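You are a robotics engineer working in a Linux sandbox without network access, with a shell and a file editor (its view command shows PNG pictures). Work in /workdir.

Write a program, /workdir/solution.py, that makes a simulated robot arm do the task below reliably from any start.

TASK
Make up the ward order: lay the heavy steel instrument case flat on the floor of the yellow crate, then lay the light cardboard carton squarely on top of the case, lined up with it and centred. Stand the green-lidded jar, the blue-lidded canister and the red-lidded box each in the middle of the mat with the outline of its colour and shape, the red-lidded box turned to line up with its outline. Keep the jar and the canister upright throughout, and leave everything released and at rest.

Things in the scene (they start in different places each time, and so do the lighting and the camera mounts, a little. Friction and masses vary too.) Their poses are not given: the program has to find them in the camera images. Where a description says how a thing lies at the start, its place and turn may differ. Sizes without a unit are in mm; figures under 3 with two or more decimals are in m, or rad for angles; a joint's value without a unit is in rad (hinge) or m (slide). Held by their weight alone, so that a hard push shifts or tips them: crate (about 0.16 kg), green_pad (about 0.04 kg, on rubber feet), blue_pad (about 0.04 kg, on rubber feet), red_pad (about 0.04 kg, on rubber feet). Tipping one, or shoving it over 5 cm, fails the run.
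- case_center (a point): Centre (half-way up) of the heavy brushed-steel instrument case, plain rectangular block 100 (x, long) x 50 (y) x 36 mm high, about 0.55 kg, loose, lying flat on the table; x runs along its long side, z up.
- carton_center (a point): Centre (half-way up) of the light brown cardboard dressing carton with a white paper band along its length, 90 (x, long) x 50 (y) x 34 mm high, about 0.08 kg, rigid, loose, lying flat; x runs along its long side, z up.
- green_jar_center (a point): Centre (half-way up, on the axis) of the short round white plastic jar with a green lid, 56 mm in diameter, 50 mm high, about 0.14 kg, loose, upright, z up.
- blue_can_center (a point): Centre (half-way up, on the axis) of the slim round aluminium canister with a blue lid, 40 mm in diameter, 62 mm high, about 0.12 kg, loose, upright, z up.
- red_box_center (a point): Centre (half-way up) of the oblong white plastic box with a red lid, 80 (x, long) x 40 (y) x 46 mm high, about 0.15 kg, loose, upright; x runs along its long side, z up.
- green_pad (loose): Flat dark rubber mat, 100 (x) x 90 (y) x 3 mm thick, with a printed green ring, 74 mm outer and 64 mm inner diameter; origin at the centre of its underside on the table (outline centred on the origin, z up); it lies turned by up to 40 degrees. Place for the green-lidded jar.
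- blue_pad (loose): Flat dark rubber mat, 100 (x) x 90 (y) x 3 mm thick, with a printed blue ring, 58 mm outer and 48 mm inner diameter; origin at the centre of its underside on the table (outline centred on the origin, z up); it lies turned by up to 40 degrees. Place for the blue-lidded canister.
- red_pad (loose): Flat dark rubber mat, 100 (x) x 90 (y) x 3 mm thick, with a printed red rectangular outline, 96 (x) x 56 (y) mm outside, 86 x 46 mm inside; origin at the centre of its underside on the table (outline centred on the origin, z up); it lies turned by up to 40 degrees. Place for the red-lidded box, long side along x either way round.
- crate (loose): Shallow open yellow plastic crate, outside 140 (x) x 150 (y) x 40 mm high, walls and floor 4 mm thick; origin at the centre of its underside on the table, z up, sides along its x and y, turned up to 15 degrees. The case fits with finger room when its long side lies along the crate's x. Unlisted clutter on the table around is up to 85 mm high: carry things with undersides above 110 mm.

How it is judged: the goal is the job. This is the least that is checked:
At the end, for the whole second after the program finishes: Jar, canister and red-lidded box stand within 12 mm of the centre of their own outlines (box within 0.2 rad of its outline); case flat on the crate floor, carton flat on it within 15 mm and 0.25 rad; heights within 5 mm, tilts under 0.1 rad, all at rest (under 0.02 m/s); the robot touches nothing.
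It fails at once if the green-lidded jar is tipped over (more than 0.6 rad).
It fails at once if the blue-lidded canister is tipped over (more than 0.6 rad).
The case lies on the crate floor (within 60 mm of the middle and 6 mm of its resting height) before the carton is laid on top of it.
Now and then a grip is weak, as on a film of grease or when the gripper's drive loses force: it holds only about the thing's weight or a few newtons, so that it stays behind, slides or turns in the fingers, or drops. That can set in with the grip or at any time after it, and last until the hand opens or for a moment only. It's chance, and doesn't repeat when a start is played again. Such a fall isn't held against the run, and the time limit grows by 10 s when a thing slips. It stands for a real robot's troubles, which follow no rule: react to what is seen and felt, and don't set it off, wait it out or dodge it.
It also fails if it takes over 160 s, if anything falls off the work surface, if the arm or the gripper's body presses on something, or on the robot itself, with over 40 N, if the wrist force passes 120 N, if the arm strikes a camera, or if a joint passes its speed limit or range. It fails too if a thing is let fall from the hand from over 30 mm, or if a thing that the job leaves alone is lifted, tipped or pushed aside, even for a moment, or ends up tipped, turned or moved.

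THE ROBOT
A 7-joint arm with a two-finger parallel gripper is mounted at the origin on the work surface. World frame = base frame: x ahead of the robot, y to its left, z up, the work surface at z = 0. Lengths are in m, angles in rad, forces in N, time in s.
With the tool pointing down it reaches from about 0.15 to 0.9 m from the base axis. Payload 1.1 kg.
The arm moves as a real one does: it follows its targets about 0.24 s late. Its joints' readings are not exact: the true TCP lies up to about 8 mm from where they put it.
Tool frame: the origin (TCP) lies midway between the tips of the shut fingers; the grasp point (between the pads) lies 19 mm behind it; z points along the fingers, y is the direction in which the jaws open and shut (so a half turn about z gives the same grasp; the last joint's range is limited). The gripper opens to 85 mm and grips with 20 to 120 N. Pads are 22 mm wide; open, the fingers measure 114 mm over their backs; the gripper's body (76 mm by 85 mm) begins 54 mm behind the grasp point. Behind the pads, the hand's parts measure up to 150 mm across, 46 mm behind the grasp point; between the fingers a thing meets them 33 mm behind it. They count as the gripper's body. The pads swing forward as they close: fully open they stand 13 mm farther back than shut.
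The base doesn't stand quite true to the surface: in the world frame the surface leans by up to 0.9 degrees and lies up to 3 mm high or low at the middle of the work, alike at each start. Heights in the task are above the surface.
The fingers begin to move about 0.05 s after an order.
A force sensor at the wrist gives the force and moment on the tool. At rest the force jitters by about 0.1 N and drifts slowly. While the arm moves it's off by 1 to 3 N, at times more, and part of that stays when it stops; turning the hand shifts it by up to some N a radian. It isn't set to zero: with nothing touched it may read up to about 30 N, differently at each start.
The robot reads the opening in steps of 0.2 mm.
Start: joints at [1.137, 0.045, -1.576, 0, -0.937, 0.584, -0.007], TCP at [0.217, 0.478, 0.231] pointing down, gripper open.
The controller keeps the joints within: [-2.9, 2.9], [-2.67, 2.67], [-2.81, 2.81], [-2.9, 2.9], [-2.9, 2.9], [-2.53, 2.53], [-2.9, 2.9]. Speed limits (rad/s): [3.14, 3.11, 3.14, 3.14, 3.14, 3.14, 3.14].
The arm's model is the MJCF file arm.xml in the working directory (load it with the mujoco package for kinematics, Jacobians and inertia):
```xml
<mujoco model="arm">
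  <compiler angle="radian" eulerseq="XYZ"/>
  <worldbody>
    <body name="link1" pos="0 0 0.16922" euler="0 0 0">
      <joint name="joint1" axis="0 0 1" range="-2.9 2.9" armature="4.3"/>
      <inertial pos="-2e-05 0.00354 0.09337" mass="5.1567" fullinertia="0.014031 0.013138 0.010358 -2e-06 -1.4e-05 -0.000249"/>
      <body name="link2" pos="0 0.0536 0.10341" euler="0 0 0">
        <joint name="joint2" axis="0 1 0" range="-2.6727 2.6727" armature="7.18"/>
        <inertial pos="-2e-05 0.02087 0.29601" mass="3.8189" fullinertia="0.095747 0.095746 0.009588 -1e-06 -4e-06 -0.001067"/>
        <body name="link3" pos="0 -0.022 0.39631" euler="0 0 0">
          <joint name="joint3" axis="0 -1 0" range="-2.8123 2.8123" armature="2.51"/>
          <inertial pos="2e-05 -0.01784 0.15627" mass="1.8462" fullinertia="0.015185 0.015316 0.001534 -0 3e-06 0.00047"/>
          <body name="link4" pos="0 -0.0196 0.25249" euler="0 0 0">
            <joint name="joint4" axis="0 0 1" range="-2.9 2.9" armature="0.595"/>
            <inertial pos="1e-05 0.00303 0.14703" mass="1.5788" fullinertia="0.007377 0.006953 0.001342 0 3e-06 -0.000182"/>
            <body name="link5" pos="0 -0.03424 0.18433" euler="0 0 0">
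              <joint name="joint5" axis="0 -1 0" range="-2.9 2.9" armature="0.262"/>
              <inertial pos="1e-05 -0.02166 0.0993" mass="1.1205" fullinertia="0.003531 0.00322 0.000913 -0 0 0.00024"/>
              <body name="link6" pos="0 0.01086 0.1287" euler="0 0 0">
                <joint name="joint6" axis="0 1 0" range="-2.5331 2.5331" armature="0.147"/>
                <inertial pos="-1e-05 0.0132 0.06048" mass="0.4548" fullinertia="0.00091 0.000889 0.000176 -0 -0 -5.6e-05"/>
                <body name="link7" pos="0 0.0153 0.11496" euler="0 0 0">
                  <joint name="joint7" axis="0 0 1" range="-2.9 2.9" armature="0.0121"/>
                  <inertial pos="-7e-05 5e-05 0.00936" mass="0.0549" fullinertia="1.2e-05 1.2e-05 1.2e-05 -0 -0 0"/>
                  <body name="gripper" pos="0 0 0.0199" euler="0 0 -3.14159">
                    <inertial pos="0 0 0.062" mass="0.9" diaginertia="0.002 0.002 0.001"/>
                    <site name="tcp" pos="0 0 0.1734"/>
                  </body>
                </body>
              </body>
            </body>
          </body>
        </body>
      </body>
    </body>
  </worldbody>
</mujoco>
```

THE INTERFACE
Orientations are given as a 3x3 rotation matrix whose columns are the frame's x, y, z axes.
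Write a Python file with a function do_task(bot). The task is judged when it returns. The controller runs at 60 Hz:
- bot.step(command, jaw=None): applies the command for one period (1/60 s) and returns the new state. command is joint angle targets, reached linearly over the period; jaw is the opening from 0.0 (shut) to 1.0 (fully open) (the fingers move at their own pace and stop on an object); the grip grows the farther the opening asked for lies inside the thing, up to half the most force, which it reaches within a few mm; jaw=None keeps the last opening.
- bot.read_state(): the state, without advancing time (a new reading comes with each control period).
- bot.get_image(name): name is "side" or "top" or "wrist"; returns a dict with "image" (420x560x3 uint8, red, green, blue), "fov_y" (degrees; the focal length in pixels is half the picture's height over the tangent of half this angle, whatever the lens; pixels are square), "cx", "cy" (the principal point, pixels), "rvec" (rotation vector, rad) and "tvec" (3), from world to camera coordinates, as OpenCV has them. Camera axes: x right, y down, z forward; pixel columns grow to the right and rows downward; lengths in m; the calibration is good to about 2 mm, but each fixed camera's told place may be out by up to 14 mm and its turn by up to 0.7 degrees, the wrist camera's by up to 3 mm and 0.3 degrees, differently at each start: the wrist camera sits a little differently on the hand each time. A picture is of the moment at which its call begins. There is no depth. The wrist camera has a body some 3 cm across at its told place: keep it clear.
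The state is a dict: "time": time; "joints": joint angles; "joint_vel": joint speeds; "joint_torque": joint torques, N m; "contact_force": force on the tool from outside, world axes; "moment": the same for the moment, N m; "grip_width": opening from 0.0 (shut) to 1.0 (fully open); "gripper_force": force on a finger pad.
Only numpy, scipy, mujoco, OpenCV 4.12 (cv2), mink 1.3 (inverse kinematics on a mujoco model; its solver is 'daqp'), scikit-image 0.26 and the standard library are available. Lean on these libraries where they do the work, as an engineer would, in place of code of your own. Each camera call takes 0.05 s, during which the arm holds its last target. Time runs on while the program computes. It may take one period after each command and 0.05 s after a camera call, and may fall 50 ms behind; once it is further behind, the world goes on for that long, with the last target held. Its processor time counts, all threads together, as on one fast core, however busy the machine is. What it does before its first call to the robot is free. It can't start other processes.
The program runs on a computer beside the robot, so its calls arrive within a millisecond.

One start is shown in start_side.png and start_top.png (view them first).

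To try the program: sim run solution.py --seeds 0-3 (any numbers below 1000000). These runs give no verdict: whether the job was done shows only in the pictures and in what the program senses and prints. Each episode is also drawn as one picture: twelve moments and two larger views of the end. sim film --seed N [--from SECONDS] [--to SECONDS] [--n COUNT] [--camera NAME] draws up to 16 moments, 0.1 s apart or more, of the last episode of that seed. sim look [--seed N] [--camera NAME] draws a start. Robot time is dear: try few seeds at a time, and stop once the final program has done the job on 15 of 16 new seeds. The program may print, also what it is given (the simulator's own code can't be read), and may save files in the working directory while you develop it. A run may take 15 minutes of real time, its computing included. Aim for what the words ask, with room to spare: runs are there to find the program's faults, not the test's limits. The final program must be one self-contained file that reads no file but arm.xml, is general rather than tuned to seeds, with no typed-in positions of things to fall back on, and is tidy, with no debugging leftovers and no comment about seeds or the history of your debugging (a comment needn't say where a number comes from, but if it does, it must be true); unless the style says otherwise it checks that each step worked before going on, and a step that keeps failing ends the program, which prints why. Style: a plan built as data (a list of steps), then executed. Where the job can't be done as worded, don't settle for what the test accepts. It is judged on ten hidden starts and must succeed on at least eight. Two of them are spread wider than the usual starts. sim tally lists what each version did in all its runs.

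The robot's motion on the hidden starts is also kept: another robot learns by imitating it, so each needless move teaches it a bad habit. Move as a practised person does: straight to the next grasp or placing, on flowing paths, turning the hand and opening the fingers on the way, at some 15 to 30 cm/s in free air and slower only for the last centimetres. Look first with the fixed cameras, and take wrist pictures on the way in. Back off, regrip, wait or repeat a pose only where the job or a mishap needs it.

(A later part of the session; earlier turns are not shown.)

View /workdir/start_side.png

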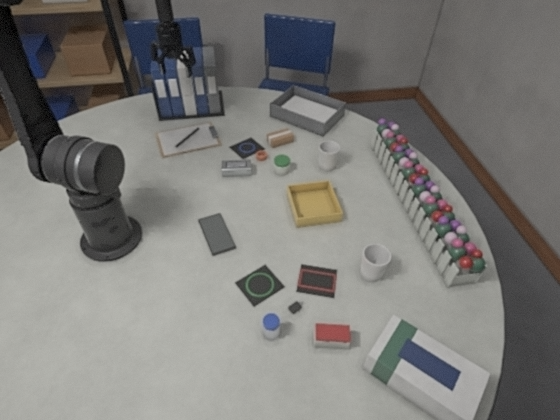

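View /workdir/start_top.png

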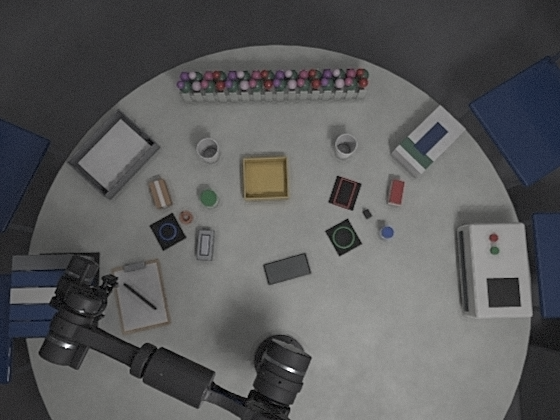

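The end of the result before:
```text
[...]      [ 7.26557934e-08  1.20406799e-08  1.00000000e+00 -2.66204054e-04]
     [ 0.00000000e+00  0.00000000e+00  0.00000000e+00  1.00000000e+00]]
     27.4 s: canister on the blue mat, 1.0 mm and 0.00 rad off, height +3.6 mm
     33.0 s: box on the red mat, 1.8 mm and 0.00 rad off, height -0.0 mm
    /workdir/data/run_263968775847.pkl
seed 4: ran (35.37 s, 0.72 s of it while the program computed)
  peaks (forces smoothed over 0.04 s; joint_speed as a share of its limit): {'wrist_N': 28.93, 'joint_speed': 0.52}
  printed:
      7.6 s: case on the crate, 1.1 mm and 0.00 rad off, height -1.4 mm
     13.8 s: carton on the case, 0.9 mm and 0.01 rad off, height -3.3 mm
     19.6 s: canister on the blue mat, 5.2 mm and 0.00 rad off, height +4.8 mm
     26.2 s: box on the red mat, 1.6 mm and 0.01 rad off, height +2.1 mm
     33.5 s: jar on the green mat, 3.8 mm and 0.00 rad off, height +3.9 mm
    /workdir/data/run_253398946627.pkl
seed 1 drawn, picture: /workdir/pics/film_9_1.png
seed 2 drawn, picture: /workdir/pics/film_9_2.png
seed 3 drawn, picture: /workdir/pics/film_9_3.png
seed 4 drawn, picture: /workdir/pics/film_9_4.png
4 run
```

```bash
cd /workdir; python rep.py data/run_277716184500.pkl; cp m.png m2.png; cp g.png g2.png;  python rep.py data/run_257479760786.pkl; for f in data/run_263968775847.pkl data/run_253398946627.pkl; do cp m.png m1.png; python rep.py $f | grep -E "halt|held|gaps|False"; cp m1.png m.png; done
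```

View /workdir/m2.png

View /workdir/g2.png

View /workdir/m.png

```text
gaps [(np.float64(4.92), np.float64(0.292)), (np.float64(14.13), np.float64(0.325))]
2 1.85 z154 case True [448.4 417.2  -8.6] d [-20.7 -14.8  -8.6] yaw -0.735 [0.5 0.2 1.9]
2 1.85 z154 blue mat True [305.9 296.2  -4. ] d [-0.7  0.4  4.6] yaw 0.000 [0.8 1.2 2.1]
3 2.15 z138 case True [447.1 419.3  -8.8] d [-1.3  2.1 -0.2] yaw -0.735 [0.3 0.2 1.4]
4 2.45 z126 case True [446.4 421.6  -8.9] d [-0.6  2.3 -0.1] yaw -0.734 [0.4 0.2 1.3]
5 2.75 z62 case True [446.5 422.4  -8.8] d [0.1 0.8 0.1] yaw -0.732 [0.4 0.2 0.9]
6 4.63 z112 case True [442.5 418.7  -8.3] d [-0.6  0.5 -2.7] yaw -0.733 [0.6 0.2 1.6]
7 4.92 z110 case True [442.4 418.8  -8.5] d [-0.1  0.1 -0.3] yaw -0.733 [0.5 0.2 1.3]
8 5.01 z110 case True [442.4 418.8  -8.7] d [-0.   0.  -0.1] yaw -0.733 [0.4 0.2 1.2]
9 5.31 z82 case True [442.7 418.8  -8.7] d [ 0.3 -0.  -0.1] yaw -0.735 [0.4 0.2 1. ]
10 6.46      held case None [  0.3  -0.9 -10.6] [-0.   0.2 -0. ]
11 8.38      held case None [  0.4  -1.1 -10.2] [-0.   0.3 -0.2]
11 8.38 z150 crate True [ 454.5 -115.7   -5.6] d [-3.7  7.8  0.3] yaw -0.231 [0.3 0.8 1.1]
11 8.38 z150 jar True [513.8 175.5  -4. ] d [-2.4  1.   2. ] yaw 0.000 [0.3 2.2 2.4]
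12 8.68      held case None [  0.5  -1.1 -10. ] [-0.   0.2 -0.2]
12 8.68 z147 crate True [ 455.  -113.7   -5.3] d [0.5 2.  0.3] yaw -0.231 [0.3 0.4 1. ]
13 8.99      held case None [  0.6  -1.  -10.1] [-0.   0.1 -0.2]
13 8.99 z96 crate True [ 454.3 -112.2   -6. ] d [-0.7  1.5 -0.7] yaw -0.232 [0.3 0.3 0.6]
   halt t=9.82 height 0.4
14 10.36 z29 case True [ 455.4 -113.    -0.4] d [ 0.5 -0.3  1.6] yaw -0.227 [0.4 0.1 0.7]
15 11.04 z138 carton True [ 503.9 -293.   -12. ] d [-0.5  3.5 -6.5] yaw 0.226 [0.6 0.7 1.7]
16 11.36 z138 carton True [ 503.7 -291.7  -12.6] d [-0.1  1.3 -0.6] yaw 0.225 [0.6 0.3 1.4]
16 11.36 z138 red mat True [ 508.6 -413.9   -8.4] d [0.8 2.2 1.7] yaw -0.280 [0.3 0.9 1.3]
17 11.66 z99 carton True [ 503.8 -290.3  -12.7] d [ 0.   1.4 -0.1] yaw 0.222 [0.5 0.2 1.1]
18 12.91      held carton None [ -1.    0.8 -11.7] [0. 0. 0.]
19 13.81 z112 carton True [ 499.4 -290.4  -11.6] d [-0.8 -0.1 -3.7] yaw 0.220 [0.6 0.2 1.5]
20 14.13 z111 carton True [ 499.3 -290.4  -11.8] d [-0.  -0.  -0.2] yaw 0.221 [0.5 0.2 1.2]
21 14.20 z110 carton True [ 499.4 -290.4  -11.7] d [0.1 0.  0. ] yaw 0.221 [0.5 0.2 1.1]
22 14.47 z92 carton True [ 499.6 -290.3  -11.8] d [ 0.1  0.1 -0.1] yaw 0.220 [0.5 0.2 1. ]
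23 15.70      held carton None [  0.2  -1.  -10.5] [ 0.  -1.2 -0.1]
24 16.35      held carton None [  0.2  -1.  -11.1] [ 0.  -1.8 -0.1]
24 16.35 z150 case True [ 455.8 -112.2   -0.6] d [ 0.4  0.8 -0.2] yaw -0.229 [0.6 0.4 1. ]
25 16.67      held carton None [  0.1  -1.  -11. ] [ 0.  -2.5 -0.2]
25 16.67 z151 case False [ 455.8 -112.2   -0.6] d [0. 0. 0.] yaw -0.229 [0.6 0.4 1. ]
26 16.97      held carton None [  0.2  -0.9 -11.9] [-0.  -3.2 -0. ]
26 16.97 z116 case False [ 455.8 -112.2   -0.6] d [0. 0. 0.] yaw -0.229 [0.6 0.4 1. ]
27 18.68 z60 carton True [ 457.1 -112.5   30.4] d [ 0.4 -0.1 -5. ] yaw -0.228 [0.4 0.1 1. ]
28 19.68 z138 canister True [415.3 173.   -8.1] d [-0.6  4.1 -2.9] yaw 0.000 [1.1 1.3 2.5]
29 19.98 z137 canister True [414.9 172.3 -11.1] d [-0.4 -0.7 -3. ] yaw 0.000 [0.6 0.3 1.8]
30 20.28 z116 canister True [416.3 170.  -11.2] d [ 1.4 -2.3 -0.1] yaw 0.000 [0.5 0.4 1.4]
31 21.53      held canister None [  1.8  -1.3 -23.3] [ 0.   1.6 -0. ]
32 22.10      held canister None [  1.9  -1.3 -22.9] [ 0.   1.7 -0. ]
32 22.10 z159 blue mat True [305.7 297.8  -4.6] d [-0.3  1.7 -0.7] yaw 0.000 [0.6 0.3 1.4]
33 22.42      held canister None [  2.   -1.3 -22.7] [ 0.   1.7 -0. ]
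33 22.42 z161 blue mat True [306.7 296.9  -5.3] d [ 1.1 -0.9 -0.7] yaw 0.000 [0.4 0.3 1.3]
34 22.72      held canister None [  2.3  -1.5 -21.9] [ 0.   1.8 -0. ]
34 22.72 z124 blue mat True [308.  296.1  -5.9] d [ 1.2 -0.8 -0.6] yaw 0.000 [0.3 0.3 1.4]
   halt t=23.53 height 2.4
35 24.05 z39 canister True [308.1 296.3  -0.2] d [0.1 0.5 2.7] yaw 1.161 [0.5 0.2 0.9]
36 24.87 z138 jar True [516.8 178.1  -5. ] d [ 3.   2.6 -1. ] yaw 0.000 [0.6 0.7 1.2]
37 25.18 z137 jar True [518.1 177.3  -6.2] d [ 1.3 -0.8 -1.2] yaw 0.000 [0.3 0.5 1.2]
38 25.48 z99 jar True [518.1 178.   -6.9] d [-0.1  0.7 -0.8] yaw 0.000 [0.3 0.4 1. ]
39 26.70      held jar None [  2.3  -1.3 -18.9] [ 0.   1.6 -0. ]
40 28.43      held jar None [  2.   -1.8 -18.3] [0.  2.2 0. ]
40 28.43 z159 green mat False [ 632.5 -298.4   -9.2] d [0. 0. 0.] yaw 0.000 [10. 10.  5.]
41 28.73      held jar None [  1.8  -1.1 -18.9] [ 0.   2.2 -0. ]
41 28.73 z158 green mat True [ 635.2 -298.    -9. ] d [2.8 0.4 0.2] yaw 0.000 [0.4 1.1 3.9]
42 29.03      held jar None [  1.7  -1.  -18.5] [ 0.   2.4 -0. ]
42 29.03 z151 green mat True [ 635.1 -296.5   -7.6] d [-0.1  1.4  1.4] yaw 0.000 [0.3 0.4 2.2]
43 29.33      held jar None [  1.2  -1.  -19.1] [ 0.   2.7 -0. ]
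43 29.33 z93 green mat True [ 635.2 -296.3   -7.5] d [0.1 0.3 0.1] yaw 0.000 [0.3 0.3 1.7]
   halt t=30.05 height 2.4
44 30.58 z37 jar True [ 635.5 -297.2   -0. ] d [0.7 1.1 4.4] yaw 1.125 [0.5 0.2 0.8]
45 31.53 z140 box True [ 364.9 -266.8   -5.5] d [4.6 2.9 3.2] yaw 1.290 [0.8 1.5 2.8]
46 31.83 z139 box True [ 364.4 -266.4   -7.2] d [-0.5  0.4 -1.7] yaw 1.290 [0.6 0.4 1.5]
47 32.13 z96 box True [ 365.5 -265.4   -6.7] d [1.1 0.9 0.4] yaw 1.292 [0.5 0.2 1. ]
48 33.35      held box None [  1.   -1.  -15.6] [ 0.   0.1 -0. ]
49 34.18      held box None [  1.   -1.2 -15.5] [0.  0.1 0. ]
49 34.18 z154 red mat True [ 510.5 -413.3   -8.6] d [ 2.   0.6 -0.2] yaw -0.284 [0.4 0.5 1. ]
50 34.48      held box None [ -0.7  -1.3 -16. ] [ 0.  -0.1  0.2]
50 34.48 z154 red mat True [ 509.5 -412.3   -8.9] d [-1.1  1.  -0.3] yaw -0.286 [0.3 0.3 1.1]
51 34.78      held box None [ -1.   -1.5 -16.5] [ 0.  -0.   0.3]
51 34.78 z149 red mat True [ 508.8 -410.5   -8.9] d [-0.7  1.8 -0.1] yaw -0.286 [0.3 0.4 1.3]
52 35.08      held box None [ -1.6  -1.6 -16.7] [0.  0.4 0.1]
52 35.08 z94 red mat True [ 508.9 -409.5   -8.9] d [0.1 1.  0. ] yaw -0.286 [0.3 0.4 1.3]
   halt t=35.85 height 1.5
53 36.38 z31 box True [ 510.9 -409.8   -4.1] d [1.6 0.1 1.8] yaw -0.292 [0.5 0.7 1.8]
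gaps []
2 3.40 z144 case True [ 368.8 -229.3   -6.6] d [  4.7 -22.8  -6.6] yaw -0.912 [0.5 0.6 1.7]
3 3.70 z136 case True [ 369.3 -227.5   -6.2] d [0.4 1.7 0.4] yaw -0.913 [0.3 0.3 1.3]
4 4.00 z118 case True [ 369.7 -226.6   -5.7] d [0.4 1.  0.5] yaw -0.914 [0.4 0.2 1.2]
4 4.00 z118 blue mat True [ 542.2 -183.1   -8. ] d [ 2.   3.9 -1.4] yaw 0.000 [0.7 0.5 1.3]
5 4.30 z52 case True [ 370.1 -226.7   -4.9] d [ 0.4 -0.1  0.8] yaw -0.915 [0.4 0.2 0.9]
6 5.38      held case None [ -1.1   1.4 -12.8] [-0.   0.4 -0. ]
7 6.75      held case None [ -1.    1.4 -10.8] [-0.   1.2  0.1]
7 6.75 z151 crate True [672.5 -20.1  -5.4] d [-4.  -3.7  2.3] yaw 0.227 [0.4 0.3 0.8]
8 7.05      held case None [ -1.3   1.4 -10.7] [-0.   1.5  0.1]
8 7.05 z149 crate True [673.7 -20.   -5.4] d [ 1.2  0.  -0. ] yaw 0.228 [0.3 0.3 0.8]
8 7.05 z149 canister True [599.2 130.1  -3.3] d [ 3.5 -3.3  2.8] yaw 0.000 [1.3 2.  2.6]
9 7.35      held case None [ -1.3   1.4 -11.2] [-0.   1.4  0.2]
9 7.35 z116 crate True [674.5 -20.2  -5.6] d [ 0.9 -0.2 -0.2] yaw 0.229 [0.3 0.3 0.7]
   halt t=8.40 height -2.7
10 8.93 z27 case True [675.7 -20.3  -2. ] d [ 1.5  0.1 -0.4] yaw 0.231 [0.4 0.1 0.7]
11 10.35 z140 carton True [375.9 242.8 -10. ] d [-5.5 -0.6 -5.1] yaw 0.747 [0.8 1.5 2.7]
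12 10.65 z139 carton True [377.7 240.6 -10.6] d [ 1.7 -2.2 -0.6] yaw 0.750 [0.7 0.4 1.6]
12 10.65 z139 jar True [327.8 319.9  -1.5] d [ 3.7 -2.   7.2] yaw 0.000 [1.2 0.6 1.8]
13 10.97 z97 carton True [378.6 239.4 -10.6] d [ 0.9 -1.2 -0. ] yaw 0.752 [0.5 0.2 1.1]
14 12.22      held carton None [  0.1   1.5 -10.2] [-0.  -1.   0.1]
15 13.63      held carton None [ -0.1   1.5 -11.4] [-0.  -1.2 -0. ]
15 13.63 z149 case True [674.6 -20.9  -2.8] d [-1.2 -0.6 -0.8] yaw 0.232 [0.3 0.5 1. ]
16 13.93      held carton None [ -0.1   1.5 -11.3] [-0.  -1.5 -0.1]
16 13.93 z149 case True [674.5 -20.7  -3. ] d [-0.1  0.2 -0.2] yaw 0.232 [0.4 0.4 1.4]
17 14.25      held carton None [ -0.4   1.6 -12.3] [ 0.  -1.4  0.1]
17 14.25 z108 case False [674.5 -20.7  -3. ] d [0. 0. 0.] yaw 0.232 [0.4 0.4 1.4]
   halt t=15.43 height -8.6
18 15.97 z56 carton True [675.6 -20.6  28.9] d [ 0.5 -0.1 -4.1] yaw 0.230 [0.4 0.1 1. ]
19 16.50 z136 canister True [600.1 130.5  -2.4] d [0.9 0.4 0.9] yaw 0.000 [1.2 1.  2. ]
20 16.80 z136 canister True [597.9 132.5  -4.9] d [-2.2  2.  -2.4] yaw 0.000 [0.8 0.4 1.8]
21 17.10 z96 canister True [597.2 132.4  -8.1] d [-0.7 -0.1 -3.3] yaw 0.000 [0.7 0.3 1.4]
22 18.23      held canister None [ -3.5   1.4 -35.2] [-0.  -2.2  0. ]
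23 19.37      held canister None [ -2.    1.4 -39.3] [-0.  -3.4  0. ]
23 19.37 z174 blue mat True [ 539.1 -188.7   -5.1] d [-3.1 -5.6  2.9] yaw 0.000 [0.4 0.6 1.2]
24 19.68      held canister None [ -1.6   1.5 -39.3] [-0.  -3.8  0. ]
24 19.68 z175 blue mat True [ 538.9 -187.6   -5.2] d [-0.2  1.1 -0.1] yaw 0.000 [0.4 0.4 1.4]
25 19.98      held canister None [ -1.4   1.4 -39.3] [-0. -4.  0.]
25 19.98 z147 blue mat True [ 539.1 -187.1   -5.4] d [ 0.2  0.5 -0.2] yaw 0.000 [0.4 0.3 1.5]
   halt t=21.30 height -8.1
26 21.83 z50 canister True [ 544.8 -186.1   -0.8] d [3.6 0.5 1.6] yaw 0.223 [0.6 0.2 1.1]
27 23.82 z138 jar True [327.4 318.9  -2.4] d [-0.4 -1.  -0.9] yaw 0.000 [0.5 0.4 1.3]
28 24.12 z137 jar True [327.7 319.1  -3.7] d [ 0.3  0.2 -1.3] yaw 0.000 [0.3 0.3 1.2]
29 24.43 z97 jar True [328.1 319.   -4.7] d [ 0.4 -0.1 -0.9] yaw 0.000 [0.3 0.4 1. ]
30 25.63      held jar None [ -0.5   1.6 -23.3] [-0. -1.  0.]
31 28.05      held jar None [ -0.1   1.1 -23.1] [ 0.  -1.7  0. ]
31 28.05 z162 green mat False [ 388.1 -363.    -6.7] d [0. 0. 0.] yaw 0.000 [10. 10.  5.]
32 28.35      held jar None [  0.1   1.4 -23.2] [ 0. -2.  0.]
32 28.35 z162 green mat False [ 388.1 -363.    -6.7] d [0. 0. 0.] yaw 0.000 [10. 10.  5.]
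32 28.35 z162 red mat True [ 552.9 -392.1   -8.7] d [-3.1 -3.4 -2. ] yaw 0.591 [0.4 1.  1.5]
33 28.67      held jar None [  0.6   1.4 -22.9] [ 0.1 -2.3  0. ]
33 28.67 z160 green mat True [ 386.8 -364.6   -5.5] d [-0.5 -0.7  1.8] yaw 0.000 [0.3 0.5 2.6]
34 28.97      held jar None [  0.6   1.4 -22.9] [ 0.1 -2.3  0. ]
34 28.97 z156 green mat True [ 386.8 -364.5   -4.9] d [-0.   0.1  0.6] yaw 0.000 [0.3 0.4 1.9]
35 29.27      held jar None [  3.9   1.1 -18.7] [ 0.1 -0.1  0. ]
35 29.27 z96 green mat True [ 387.1 -364.5   -4.6] d [ 0.3 -0.   0.2] yaw 0.000 [0.3 0.3 1.8]
   halt t=29.92 height 4.4
36 30.45 z42 jar True [ 387.2 -366.6    2.3] d [-0.4 -1.5  3.9] yaw 1.363 [0.5 0.2 0.8]
37 33.45 z140 box True [485.7 474.1  -8.9] d [ 1.4 -1.3 -3.6] yaw 0.389 [0.3 0.7 1.7]
38 33.75 z139 box True [486.4 474.5  -8.4] d [0.7 0.4 0.5] yaw 0.395 [0.4 0.3 1.3]
39 34.05 z100 box True [487.2 474.9  -7.7] d [0.7 0.4 0.7] yaw 0.398 [0.4 0.2 1. ]
40 35.25      held box None [ -0.8   1.3 -17.3] [-0.   0.1  0.2]
41 38.35      held box None [ -1.    0.9 -18.1] [-0.   0.2  0.4]
41 38.35 z157 red mat True [ 551.5 -392.5   -8.3] d [-1.4 -0.4  0.5] yaw 0.592 [0.6 0.6 1.4]
42 38.65      held box None [ -1.    0.9 -18.3] [-0.   0.1  0.3]
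42 38.65 z156 red mat True [ 551.2 -391.8   -8.4] d [-0.3  0.7 -0.2] yaw 0.590 [0.5 0.5 1.6]
43 38.95      held box None [ -0.7   0.8 -18.1] [-0.  -0.   0.4]
43 38.95 z116 red mat True [ 551.4 -391.4   -8. ] d [0.3 0.4 0.4] yaw 0.590 [0.4 0.4 1.5]
   halt t=39.82 height 1.1
44 40.35 z33 box True [ 552.8 -390.8   -4. ] d [1.  0.9 1. ] yaw 0.586 [0.5 0.7 1.8]
gaps []
5 5.35      held case None [  0.3  -0.9 -11.1] [0.  0.6 0. ]
6 6.15      held case None [ -0.   -0.9 -11. ] [ 0.  1. -0.]
7 6.45      held case None [ -0.3  -0.9 -11.2] [0.  1.2 0. ]
8 6.75      held case None [ -0.5  -0.9 -11.3] [0.  1.3 0. ]
   halt t=7.75 height -2.7
13 11.20      held carton None [ -0.1  -0.7 -12.8] [-0.  -0.6  0.1]
14 12.30      held carton None [ -0.1  -0.7 -13.4] [-0.  -1.2  0.1]
15 12.62      held carton None [ -0.6  -0.7 -14. ] [-0.  -1.5  0.1]
15 12.62 z152 case False [483.9 -35.1   0.8] d [0. 0. 0.] yaw -0.054 [0.6 0.6 1.2]
16 12.92      held carton None [ -0.1  -0.7 -13.5] [-0.  -2.1  0.2]
16 12.92 z110 case False [483.9 -35.1   0.8] d [0. 0. 0.] yaw -0.054 [0.6 0.6 1.2]
   halt t=14.02 height -7.8
21 17.27      held jar None [  0.9  -1.3 -20.8] [0.  1.8 0. ]
22 17.58      held jar None [  0.2  -1.2 -21.6] [0.  2.3 0. ]
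22 17.58 z134 green mat False [ 435.  -360.5   -5.2] d [0. 0. 0.] yaw 0.000 [0.3 1.3 1.5]
23 17.88      held jar None [ -0.4  -1.  -22.1] [ 0.   2.8 -0. ]
23 17.88 z161 green mat False [ 435.  -360.5   -5.2] d [0. 0. 0.] yaw 0.000 [0.3 1.3 1.5]
24 18.20      held jar None [ -0.9  -1.  -22.3] [ 0.   3.3 -0. ]
25 18.50      held jar None [ -1.5  -1.  -22.5] [ 0.   3.9 -0. ]
   halt t=19.18 height 0.5
30 22.08      held canister None [ -0.9   1.  -29.5] [0. 0. 0.]
34 24.50      held canister None [  1.3  -1.1 -26.9] [0.  1.4 0. ]
35 25.58      held canister None [  1.3  -1.3 -26.2] [ 0.   1.8 -0. ]
36 25.88      held canister None [  1.2  -1.2 -26.3] [ 0.   1.9 -0. ]
37 26.20      held canister None [  0.8  -1.1 -26.9] [ 0.   1.9 -0. ]
   halt t=26.93 height 2.8
43 30.13      held box None [ -0.7  -0.9 -17. ] [0.  0.1 0.3]
44 30.22      held box None [ -0.8  -1.  -17.1] [0.  0.1 0.5]
45 30.52      held box None [  0.2  -1.  -17.1] [0.  0.3 0.4]
46 30.82      held box None [  0.3  -1.  -17.2] [0.  0.3 0.5]
47 31.12      held box None [  0.3  -1.  -17.3] [0.  0.4 0.3]
48 31.43      held box None [  0.4  -0.8 -16.5] [0.  0.2 0.1]
49 31.73      held box None [ -0.1  -1.3 -15.5] [ 0.  -0.1  0.2]
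   halt t=32.47 height 3.1
gaps []
5 3.80      held case None [ -0.1  -0.8 -11.5] [0.  0.6 0.1]
6 5.38      held case None [ -0.5  -0.9 -12. ] [0.  0.8 0.1]
7 5.68      held case None [ -0.6  -0.9 -12.2] [0.  0.9 0.1]
8 5.98      held case None [ -0.5  -0.9 -12.2] [0.  0.8 0.1]
   halt t=7.10 height -3.4
14 10.58      held carton None [  0.   -0.7 -11. ] [-0.  -0.7 -0. ]
15 11.50      held carton None [ -0.2  -0.6 -12.1] [-0.  -1.2 -0. ]
16 11.80      held carton None [  0.2  -0.6 -11.9] [-0.  -1.4  0. ]
17 12.12      held carton None [ -0.2  -0.6 -12. ] [-0.  -1.7 -0.1]
   halt t=13.25 height -5.3
22 16.55      held canister None [  2.6  -0.9 -23.6] [ 0.   1.9 -0. ]
23 17.72      held canister None [  2.6  -0.9 -23.6] [ 0.   1.9 -0. ]
24 18.02      held canister None [ -0.8  -0.9 -22.6] [ 0.  1. -0.]
25 18.32      held canister None [ -1.   -0.9 -22.7] [ 0.   1.1 -0. ]
   halt t=19.07 height 3.8
31 22.17      held box None [ -0.7  -0.7 -16.4] [-0.  -0.  -0.1]
32 24.20      held box None [ -0.8  -0.7 -16.4] [-0.  -0.  -0.2]
33 24.50      held box None [ -0.7  -0.7 -16.2] [-0.  -0.  -0.3]
34 24.80      held box None [ -0.7  -0.5 -16.4] [-0.  -0.  -0.4]
   halt t=25.70 height 0.5
36 26.37 z63 jar False [ 488.3 -421.6  -10.4] d [0. 0. 0.] yaw 0.000 [10. 10.  5.]
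37 26.68 z126 jar False [ 488.3 -421.6  -10.4] d [0. 0. 0.] yaw 0.000 [10. 10.  5.]
41 28.67      held jar None [ -0.4  -0.6 -22.7] [ 0.  -1.1  0. ]
42 31.37      held jar None [  0.   -0.6 -22.6] [ 0.  -1.6  0. ]
43 31.68      held jar None [  0.5  -0.6 -22.4] [ 0.1 -2.1  0. ]
44 31.98      held jar None [  0.9  -0.7 -22.2] [ 0.1 -2.5  0. ]
   halt t=32.95 height -1.8
```

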